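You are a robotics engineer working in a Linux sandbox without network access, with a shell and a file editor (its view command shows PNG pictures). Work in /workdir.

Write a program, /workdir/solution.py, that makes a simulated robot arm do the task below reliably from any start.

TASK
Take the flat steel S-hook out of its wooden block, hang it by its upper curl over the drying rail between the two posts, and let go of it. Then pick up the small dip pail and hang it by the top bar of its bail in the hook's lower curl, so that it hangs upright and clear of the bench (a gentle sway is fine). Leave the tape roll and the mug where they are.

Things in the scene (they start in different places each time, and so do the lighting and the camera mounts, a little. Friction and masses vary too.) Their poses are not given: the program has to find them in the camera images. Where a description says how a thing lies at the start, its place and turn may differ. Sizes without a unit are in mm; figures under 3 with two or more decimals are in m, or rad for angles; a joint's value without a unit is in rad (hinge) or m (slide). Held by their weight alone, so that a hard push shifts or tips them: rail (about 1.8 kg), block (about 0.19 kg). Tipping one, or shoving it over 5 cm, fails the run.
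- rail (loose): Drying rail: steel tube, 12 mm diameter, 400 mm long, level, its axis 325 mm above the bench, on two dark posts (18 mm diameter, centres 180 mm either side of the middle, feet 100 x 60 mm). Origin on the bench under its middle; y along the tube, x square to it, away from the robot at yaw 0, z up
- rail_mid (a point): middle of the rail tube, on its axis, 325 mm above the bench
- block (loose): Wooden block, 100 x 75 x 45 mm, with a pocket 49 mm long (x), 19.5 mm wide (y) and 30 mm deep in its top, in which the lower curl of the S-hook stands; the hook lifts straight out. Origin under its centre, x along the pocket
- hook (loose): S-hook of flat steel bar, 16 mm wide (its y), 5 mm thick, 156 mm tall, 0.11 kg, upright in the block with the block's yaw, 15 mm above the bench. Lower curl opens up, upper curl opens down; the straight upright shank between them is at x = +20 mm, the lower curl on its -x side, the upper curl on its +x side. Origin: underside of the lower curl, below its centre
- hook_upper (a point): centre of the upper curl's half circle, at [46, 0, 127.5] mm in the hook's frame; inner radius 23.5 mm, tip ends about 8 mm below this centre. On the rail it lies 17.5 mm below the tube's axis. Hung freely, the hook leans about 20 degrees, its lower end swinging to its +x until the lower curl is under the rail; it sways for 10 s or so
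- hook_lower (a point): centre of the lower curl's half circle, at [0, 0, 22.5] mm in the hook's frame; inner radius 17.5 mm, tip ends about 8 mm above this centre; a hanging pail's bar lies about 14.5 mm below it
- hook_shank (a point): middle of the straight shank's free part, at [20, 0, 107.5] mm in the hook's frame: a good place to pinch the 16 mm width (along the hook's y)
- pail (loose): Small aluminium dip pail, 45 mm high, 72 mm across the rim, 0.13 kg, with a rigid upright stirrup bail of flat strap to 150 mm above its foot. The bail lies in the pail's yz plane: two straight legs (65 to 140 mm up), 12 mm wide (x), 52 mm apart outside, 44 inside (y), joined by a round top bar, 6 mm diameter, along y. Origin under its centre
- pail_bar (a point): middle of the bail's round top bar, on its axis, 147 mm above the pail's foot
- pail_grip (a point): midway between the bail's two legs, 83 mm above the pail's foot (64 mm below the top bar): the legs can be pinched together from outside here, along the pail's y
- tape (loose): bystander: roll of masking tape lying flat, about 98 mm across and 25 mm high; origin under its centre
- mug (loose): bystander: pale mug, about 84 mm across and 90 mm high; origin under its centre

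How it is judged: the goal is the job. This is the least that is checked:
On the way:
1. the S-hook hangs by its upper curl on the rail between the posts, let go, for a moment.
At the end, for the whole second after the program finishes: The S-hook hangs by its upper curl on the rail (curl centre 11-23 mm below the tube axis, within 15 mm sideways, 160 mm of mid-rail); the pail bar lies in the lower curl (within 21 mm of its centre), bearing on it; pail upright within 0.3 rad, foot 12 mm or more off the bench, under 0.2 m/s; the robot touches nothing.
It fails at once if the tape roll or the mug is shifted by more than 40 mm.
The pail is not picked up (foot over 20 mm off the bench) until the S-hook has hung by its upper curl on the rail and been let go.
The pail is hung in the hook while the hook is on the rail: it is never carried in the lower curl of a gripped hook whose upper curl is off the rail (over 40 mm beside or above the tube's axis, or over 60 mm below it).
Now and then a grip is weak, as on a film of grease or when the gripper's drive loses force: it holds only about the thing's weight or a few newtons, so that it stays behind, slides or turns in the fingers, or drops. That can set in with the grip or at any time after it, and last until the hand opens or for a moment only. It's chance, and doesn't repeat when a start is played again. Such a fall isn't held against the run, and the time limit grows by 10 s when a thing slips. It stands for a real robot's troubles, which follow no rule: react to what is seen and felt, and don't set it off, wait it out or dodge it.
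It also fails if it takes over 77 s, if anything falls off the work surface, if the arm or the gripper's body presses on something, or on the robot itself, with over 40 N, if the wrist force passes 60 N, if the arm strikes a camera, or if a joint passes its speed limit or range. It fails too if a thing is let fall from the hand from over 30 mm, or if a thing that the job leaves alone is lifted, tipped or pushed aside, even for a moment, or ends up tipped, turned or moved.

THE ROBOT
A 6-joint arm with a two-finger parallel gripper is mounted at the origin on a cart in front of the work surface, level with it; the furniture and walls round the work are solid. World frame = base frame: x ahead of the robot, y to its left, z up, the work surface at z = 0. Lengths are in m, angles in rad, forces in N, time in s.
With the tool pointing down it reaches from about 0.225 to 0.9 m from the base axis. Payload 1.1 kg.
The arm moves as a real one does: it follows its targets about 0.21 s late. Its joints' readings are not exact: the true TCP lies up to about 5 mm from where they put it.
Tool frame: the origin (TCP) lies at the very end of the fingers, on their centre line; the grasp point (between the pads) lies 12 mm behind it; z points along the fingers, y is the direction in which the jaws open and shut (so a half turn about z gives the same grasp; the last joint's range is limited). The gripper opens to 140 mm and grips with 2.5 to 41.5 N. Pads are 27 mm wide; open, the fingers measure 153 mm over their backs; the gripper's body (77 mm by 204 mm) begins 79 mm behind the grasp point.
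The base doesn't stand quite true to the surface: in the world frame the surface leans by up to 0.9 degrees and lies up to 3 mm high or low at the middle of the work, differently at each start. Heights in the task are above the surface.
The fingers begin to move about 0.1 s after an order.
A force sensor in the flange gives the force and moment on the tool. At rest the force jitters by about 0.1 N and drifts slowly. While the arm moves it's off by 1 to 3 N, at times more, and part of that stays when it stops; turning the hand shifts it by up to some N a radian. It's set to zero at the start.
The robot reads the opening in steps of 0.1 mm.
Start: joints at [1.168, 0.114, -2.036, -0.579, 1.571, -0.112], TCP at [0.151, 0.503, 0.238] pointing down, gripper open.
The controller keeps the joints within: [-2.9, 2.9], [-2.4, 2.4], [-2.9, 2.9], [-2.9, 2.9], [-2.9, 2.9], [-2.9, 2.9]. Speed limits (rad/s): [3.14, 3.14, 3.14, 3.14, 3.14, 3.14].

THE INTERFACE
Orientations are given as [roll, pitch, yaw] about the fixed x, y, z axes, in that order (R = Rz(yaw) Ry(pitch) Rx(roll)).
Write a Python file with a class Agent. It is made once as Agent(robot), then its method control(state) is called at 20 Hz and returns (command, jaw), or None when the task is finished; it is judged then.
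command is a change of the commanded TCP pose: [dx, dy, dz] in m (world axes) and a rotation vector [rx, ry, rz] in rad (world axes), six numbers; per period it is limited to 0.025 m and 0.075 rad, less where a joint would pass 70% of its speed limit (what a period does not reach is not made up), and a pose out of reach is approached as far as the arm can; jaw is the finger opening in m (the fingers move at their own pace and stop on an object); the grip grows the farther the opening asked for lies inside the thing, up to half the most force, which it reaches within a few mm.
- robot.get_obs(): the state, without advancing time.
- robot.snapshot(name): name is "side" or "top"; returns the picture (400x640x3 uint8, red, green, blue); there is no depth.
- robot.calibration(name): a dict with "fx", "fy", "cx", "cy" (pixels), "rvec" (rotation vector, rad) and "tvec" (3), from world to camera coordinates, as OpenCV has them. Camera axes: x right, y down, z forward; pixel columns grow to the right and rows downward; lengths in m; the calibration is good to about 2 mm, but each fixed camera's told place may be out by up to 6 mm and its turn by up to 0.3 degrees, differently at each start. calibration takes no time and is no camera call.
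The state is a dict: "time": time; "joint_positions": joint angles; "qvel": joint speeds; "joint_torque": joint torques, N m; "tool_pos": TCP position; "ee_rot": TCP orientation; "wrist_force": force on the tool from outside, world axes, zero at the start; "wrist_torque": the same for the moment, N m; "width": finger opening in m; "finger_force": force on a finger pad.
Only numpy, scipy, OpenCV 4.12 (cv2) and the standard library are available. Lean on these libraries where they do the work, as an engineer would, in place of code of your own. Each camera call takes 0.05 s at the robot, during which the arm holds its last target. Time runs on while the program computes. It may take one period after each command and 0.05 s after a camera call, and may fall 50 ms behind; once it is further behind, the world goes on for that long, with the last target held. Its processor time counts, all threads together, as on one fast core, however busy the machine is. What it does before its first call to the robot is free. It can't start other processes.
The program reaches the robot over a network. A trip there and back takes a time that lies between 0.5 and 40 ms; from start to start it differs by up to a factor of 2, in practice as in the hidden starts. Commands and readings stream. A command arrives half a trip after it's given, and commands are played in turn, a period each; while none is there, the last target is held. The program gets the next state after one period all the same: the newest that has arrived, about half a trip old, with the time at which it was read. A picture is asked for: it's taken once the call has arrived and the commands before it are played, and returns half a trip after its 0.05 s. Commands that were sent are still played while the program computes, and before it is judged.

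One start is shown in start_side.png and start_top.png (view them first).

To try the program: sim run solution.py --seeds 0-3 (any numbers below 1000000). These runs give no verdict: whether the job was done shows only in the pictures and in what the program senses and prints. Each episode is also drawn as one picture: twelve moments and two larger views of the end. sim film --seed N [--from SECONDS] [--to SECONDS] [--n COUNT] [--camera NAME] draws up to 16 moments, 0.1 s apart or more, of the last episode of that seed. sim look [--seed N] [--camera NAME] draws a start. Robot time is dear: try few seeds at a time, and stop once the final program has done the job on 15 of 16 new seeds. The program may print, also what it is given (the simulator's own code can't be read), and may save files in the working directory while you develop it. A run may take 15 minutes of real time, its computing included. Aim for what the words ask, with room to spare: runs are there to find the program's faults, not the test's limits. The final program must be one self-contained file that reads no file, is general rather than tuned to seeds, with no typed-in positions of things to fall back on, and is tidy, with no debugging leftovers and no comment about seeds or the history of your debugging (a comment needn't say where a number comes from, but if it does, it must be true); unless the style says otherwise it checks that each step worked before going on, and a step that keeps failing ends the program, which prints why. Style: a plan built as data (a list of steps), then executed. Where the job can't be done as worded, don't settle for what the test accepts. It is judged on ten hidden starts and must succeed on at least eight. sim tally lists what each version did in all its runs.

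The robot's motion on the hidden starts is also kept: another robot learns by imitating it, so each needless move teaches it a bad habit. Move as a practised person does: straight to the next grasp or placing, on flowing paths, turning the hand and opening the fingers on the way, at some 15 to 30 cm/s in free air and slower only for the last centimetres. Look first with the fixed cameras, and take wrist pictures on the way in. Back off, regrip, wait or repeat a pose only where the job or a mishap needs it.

View /workdir/start_side.png

View /workdir/start_top.png

```bash
cd /workdir; ls -la; sim --help; sim run --help; sim look --help; sim film --help; nproc; python3 -V
```

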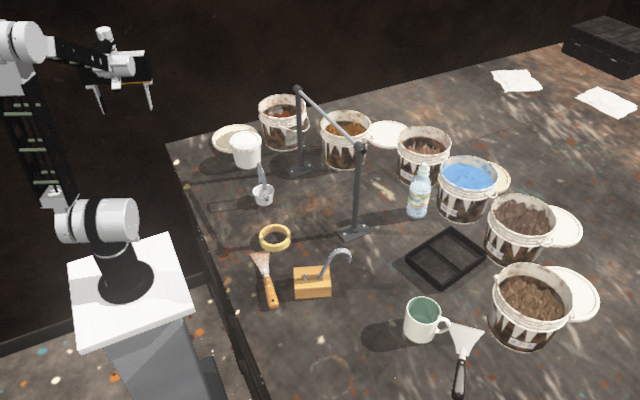

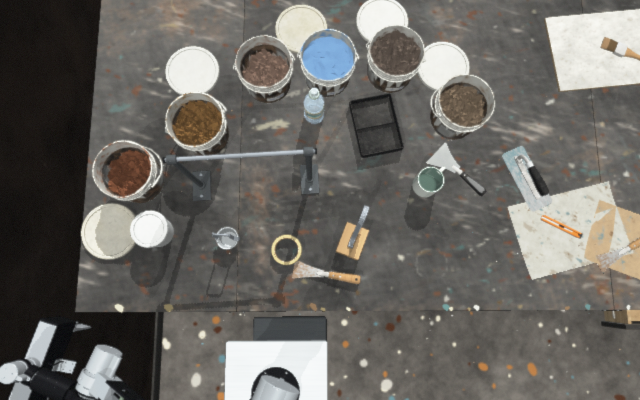

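```text
total 788
drwxr-xr-x  3 agent agent   4096 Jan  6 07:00 .
drwxr-xr-x 23 root  root    4096 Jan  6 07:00 ..
drwxr-xr-x  2 agent agent   4096 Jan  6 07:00 pics
-rw-r--r--  1 agent agent 412288 Jan  1  1970 start_side.png
-rw-r--r--  1 agent agent 379032 Jan  1  1970 start_top.png
usage: sim [-h] {run,look,film,tally} ...

positional arguments:
  {run,look,film,tally}

options:
  -h, --help            show this help message and exit
usage: sim run [-h] [--seeds SEEDS] [--film] program

positional arguments:
  program

options:
  -h, --help     show this help message and exit
  --seeds SEEDS
  --film
usage: sim look [-h] [--seed SEED] [--camera CAMERA]

options:
  -h, --help       show this help message and exit
  --seed SEED
  --camera CAMERA
usage: sim film [-h] [--seed SEED] [--from START] [--to STOP] [--n N]
                [--camera CAMERA]

options:
  -h, --help       show this help message and exit
  --seed SEED
  --from START
  --to STOP
  --n N
  --camera CAMERA
4
Python 3.13.15
```

```bash
cd /workdir; for s in 1 2 3; do sim look --seed $s; done; ls -la pics; sim tally; python3 -c "import matplotlib" ; pip list 2>/dev/null
```

```text
picture: /workdir/pics/look_1.png
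picture: /workdir/pics/look_2.png
picture: /workdir/pics/look_3.png
total 1260
drwxr-xr-x 2 agent agent   4096 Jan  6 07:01 .
drwxr-xr-x 3 agent agent   4096 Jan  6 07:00 ..
-rw-r--r-- 1 agent agent 424508 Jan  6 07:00 look_1.png
-rw-r--r-- 1 agent agent 426153 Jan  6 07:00 look_2.png
-rw-r--r-- 1 agent agent 425243 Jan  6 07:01 look_3.png
no runs yet
Traceback (most recent call last):
  File "<string>", line 1, in <module>
    import matplotlib
ModuleNotFoundError: No module named 'matplotlib'
```

```bash
cd /workdir; mkdir -p data; cat > grab.py <<'E'
import numpy as np, cv2, pickle, os, time
class Agent:
    def __init__(s, robot):
        s.r=robot
    def control(s, st):
        d={'st':st}
        for n in ('side','top'):
            d[n]=[s.r.snapshot(n) for _ in range(2)]; d[n+'_cal']=s.r.calibration(n)
        k=len(os.listdir('/workdir/data'))
        pickle.dump(d,open('/workdir/data/g%03d.pkl'%k,'wb'))
        print(k,st,d['side_cal'],d['top_cal'], s.r.get_obs()['time'])
        return None
E
sim run grab.py --seeds 0-0; ls data pics
```

View /workdir/pics/look_1.png

View /workdir/pics/look_2.png

```text
seed 0: ran (1.52 s)
  peaks (forces smoothed over 0.04 s; joint_speed as a share of its limit): {'wrist_N': 0.01, 'joint_speed': 0.0}
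  printed:
    0 {'time': 0.0, 'joint_positions': array([ 1.16799336,  0.11381269, -2.03696628, -0.57775752,  1.57080495,
           -0.11202006]), 'qvel': array([ 0.00078008, -0.00048977, -0.00172349,  0.00047234, -0.00130197,
           -0.00036065]), 'joint_torque': array([  0.0177243 , -14.66884425,  10.23004269,  -2.1925431 ,
            -0.01532341,   0.01913189]), 'tool_pos': array([0.15021832, 0.50224102, 0.23772496]), 'ee_rot': array([-3.14133535e+00,  2.21020528e-03,  1.28001369e+00]), 'wrist_force': array([0., 0., 0.]), 'wrist_torque': array([-8.21015035e-05, -1.15519438e-03,  6.98789097e-04]), 'finger_force': 0.0, 'width': 0.13968} {'fx': 469.99890920510506, 'fy': 469.99890920510506, 'cx': 323.10504031133274, 'cy': 202.8413987171187, 'rvec': array([ 2.23533295, -0.56361194,  0.22295705]), 'tvec': array([-0.54247322,  0.24890307,  1.35145305])} {'fx': 455.38362988510585, 'fy': 455.38362988510585, 'cx': 321.62364619070075, 'cy': 207.4019935835354, 'rvec': array([ 2.13897859, -2.1344218 ,  0.16142693]), 'tvec': array([-0.10968688,  0.59011754,  1.4261765 ])} 0.225
1 run
data:
g000.pkl

pics:
look_1.png
look_2.png
look_3.png
```

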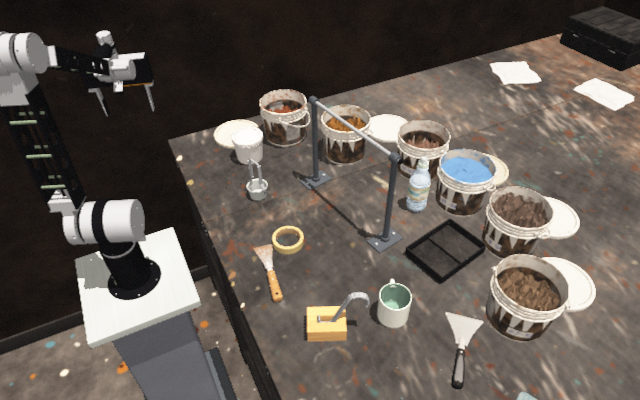

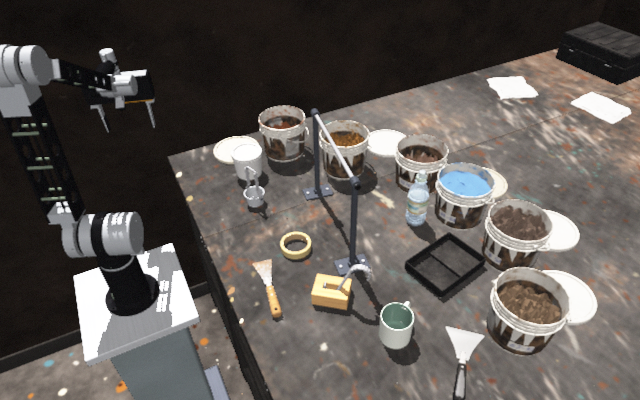

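```bash
cd /workdir; sim run grab.py --seeds 1-11 | grep -c ran; cat > mont.py <<'E'
import pickle,cv2,numpy as np
D=[pickle.load(open('data/g%03d.pkl'%k,'rb')) for k in range(12)]
for n,(x0,x1,y0,y1) in (('top',(130,450,100,310)),('side',(200,450,70,360))):
    ims=[cv2.resize(d[n][0][y0:y1,x0:x1,::-1],None,fx=1.7,fy=1.7,interpolation=cv2.INTER_CUBIC) for d in D]
    c=3 if n=='top' else 4
    cv2.imwrite('m_%s.png'%n,np.vstack([np.hstack(ims[i:i+c]) for i in range(0,12,c)]))
for d in D:
    for n in('side','top'):
        c=d[n+'_cal'];R=cv2.Rodrigues(c['rvec'])[0];print(n,np.round(-R.T@c['tvec'],3),np.round([c['fx'],c['cx'],c['cy']],1),np.std(d[n][0].astype(float)-d[n][1]).round(2),end=' ')
    print()
E
python3 mont.py
```

View /workdir/m_top.png

View /workdir/m_side.png

```text
11
side [ 0.108 -1.014  1.069] [470.  323.1 202.8] 2.4 top [ 0.36  -0.118  1.5  ] [455.4 321.6 207.4] 1.4 
side [ 0.128 -1.016  1.081] [470.  323.1 202.8] 2.45 top [ 0.342 -0.139  1.521] [455.4 321.6 207.4] 1.62 
side [ 0.091 -1.012  1.076] [470.  323.1 202.8] 2.51 top [ 0.338 -0.131  1.511] [455.4 321.6 207.4] 1.44 
side [ 0.139 -0.999  1.103] [470.  323.1 202.8] 2.39 top [ 0.378 -0.115  1.495] [455.4 321.6 207.4] 1.42 
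side [ 0.124 -0.995  1.107] [470.  323.1 202.8] 2.45 top [ 0.375 -0.114  1.494] [455.4 321.6 207.4] 1.59 
side [ 0.137 -1.024  1.071] [470.  323.1 202.8] 2.72 top [ 0.336 -0.137  1.519] [455.4 321.6 207.4] 1.58 
side [ 0.123 -1.013  1.103] [470.  323.1 202.8] 2.57 top [ 0.36  -0.14   1.525] [455.4 321.6 207.4] 1.63 
side [ 0.102 -1.037  1.055] [470.  323.1 202.8] 2.67 top [ 0.35  -0.125  1.49 ] [455.4 321.6 207.4] 1.58 
side [ 0.142 -0.995  1.094] [470.  323.1 202.8] 2.42 top [ 0.343 -0.109  1.512] [455.4 321.6 207.4] 1.57 
side [ 0.133 -0.99   1.075] [470.  323.1 202.8] 2.31 top [ 0.364 -0.13   1.527] [455.4 321.6 207.4] 1.34 
side [ 0.138 -1.019  1.089] [470.  323.1 202.8] 2.46 top [ 0.349 -0.114  1.518] [455.4 321.6 207.4] 1.64 
side [ 0.107 -1.002  1.078] [470.  323.1 202.8] 2.31 top [ 0.328 -0.112  1.487] [455.4 321.6 207.4] 1.57
```

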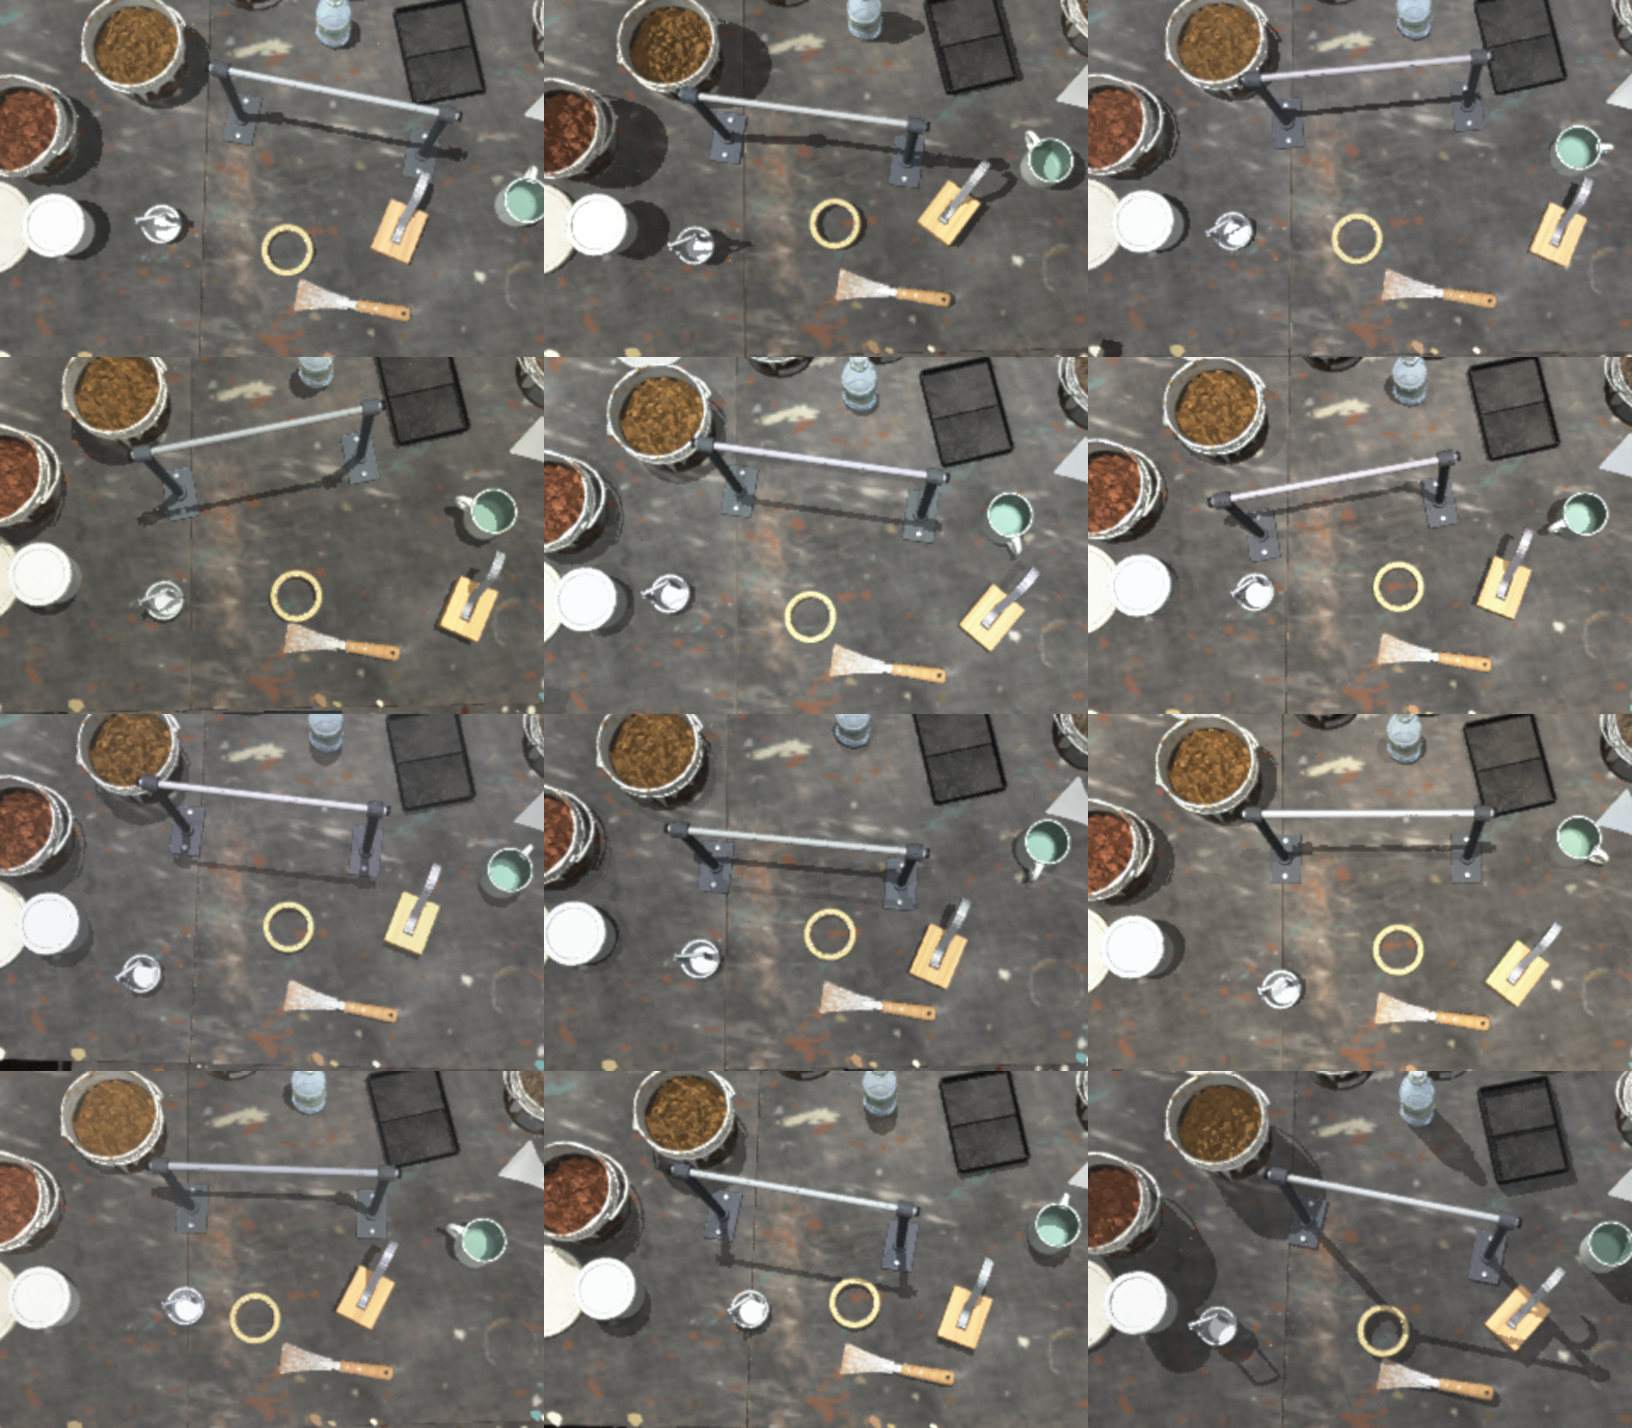

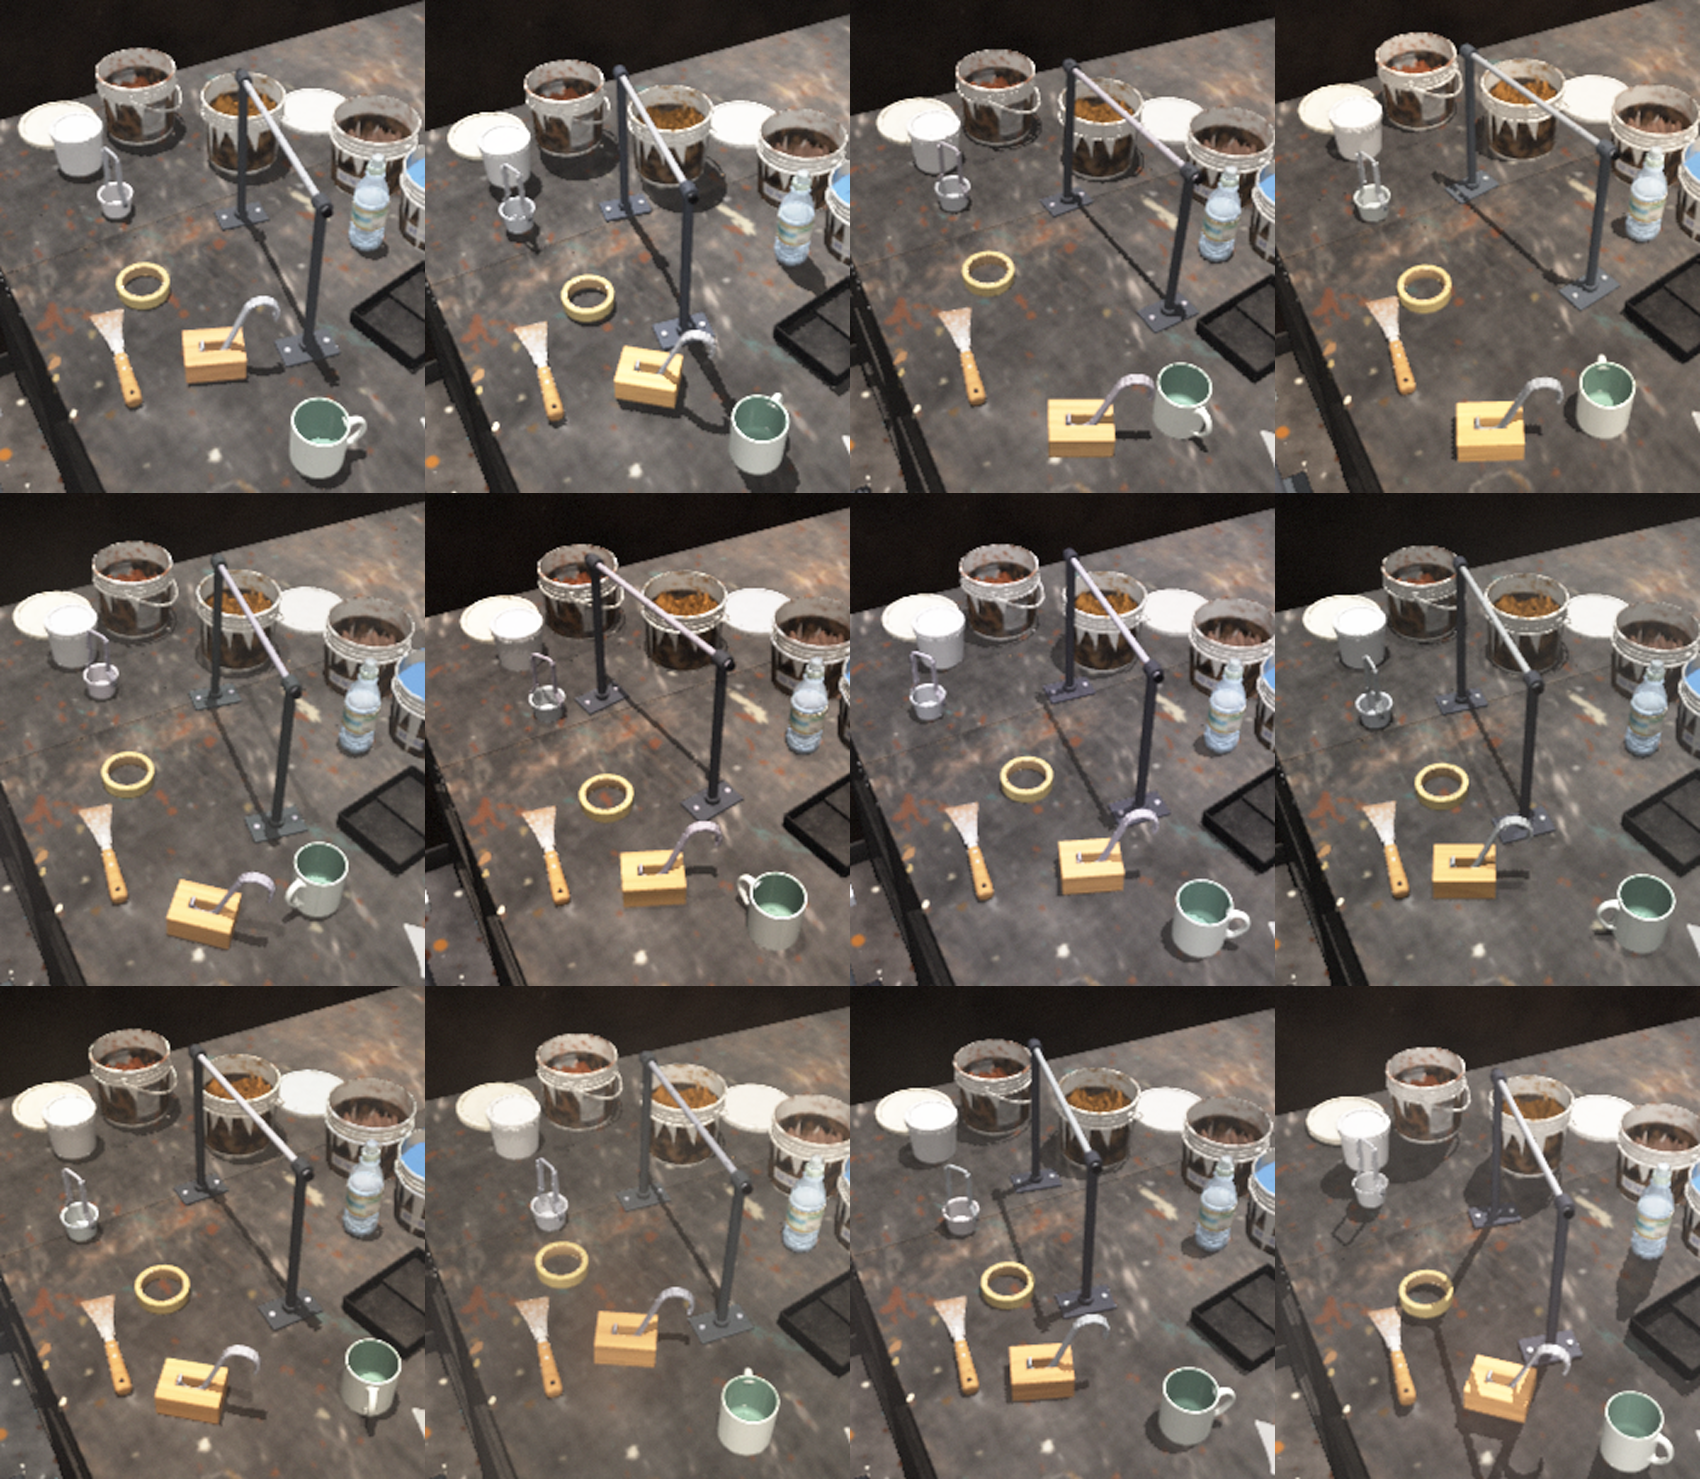

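```bash
cd /workdir; cat > z.py <<'E'
import pickle,cv2,numpy as np
D=[pickle.load(open('data/g%03d.pkl'%k,'rb')) for k in range(12)]
def crop(k,n,x,y,w=36,s=6):
    return cv2.resize(D[k][n][0][y-w:y+w,x-w:x+w,::-1],None,fx=s,fy=s,interpolation=cv2.INTER_CUBIC)
rows=[np.hstack([crop(0,'top',222,231),crop(0,'side',266,178),crop(0,'top',368,228),crop(0,'side',335,268)]),
np.hstack([crop(1,'top',218,243),crop(1,'side',255,185),crop(1,'top',372,218),crop(1,'side',340,283)]),
np.hstack([crop(0,'top',270,160),crop(0,'top',385,180),crop(0,'side',385,190),crop(0,'side',380,268)])]
cv2.imwrite('z.png',np.vstack(rows))
cv2.imwrite('z2.png',cv2.resize(D[0]['side'][0][0:330,0:220,::-1],None,fx=4,fy=4,interpolation=cv2.INTER_CUBIC))
E
python3 z.py
```

View /workdir/z.png

View /workdir/z2.png

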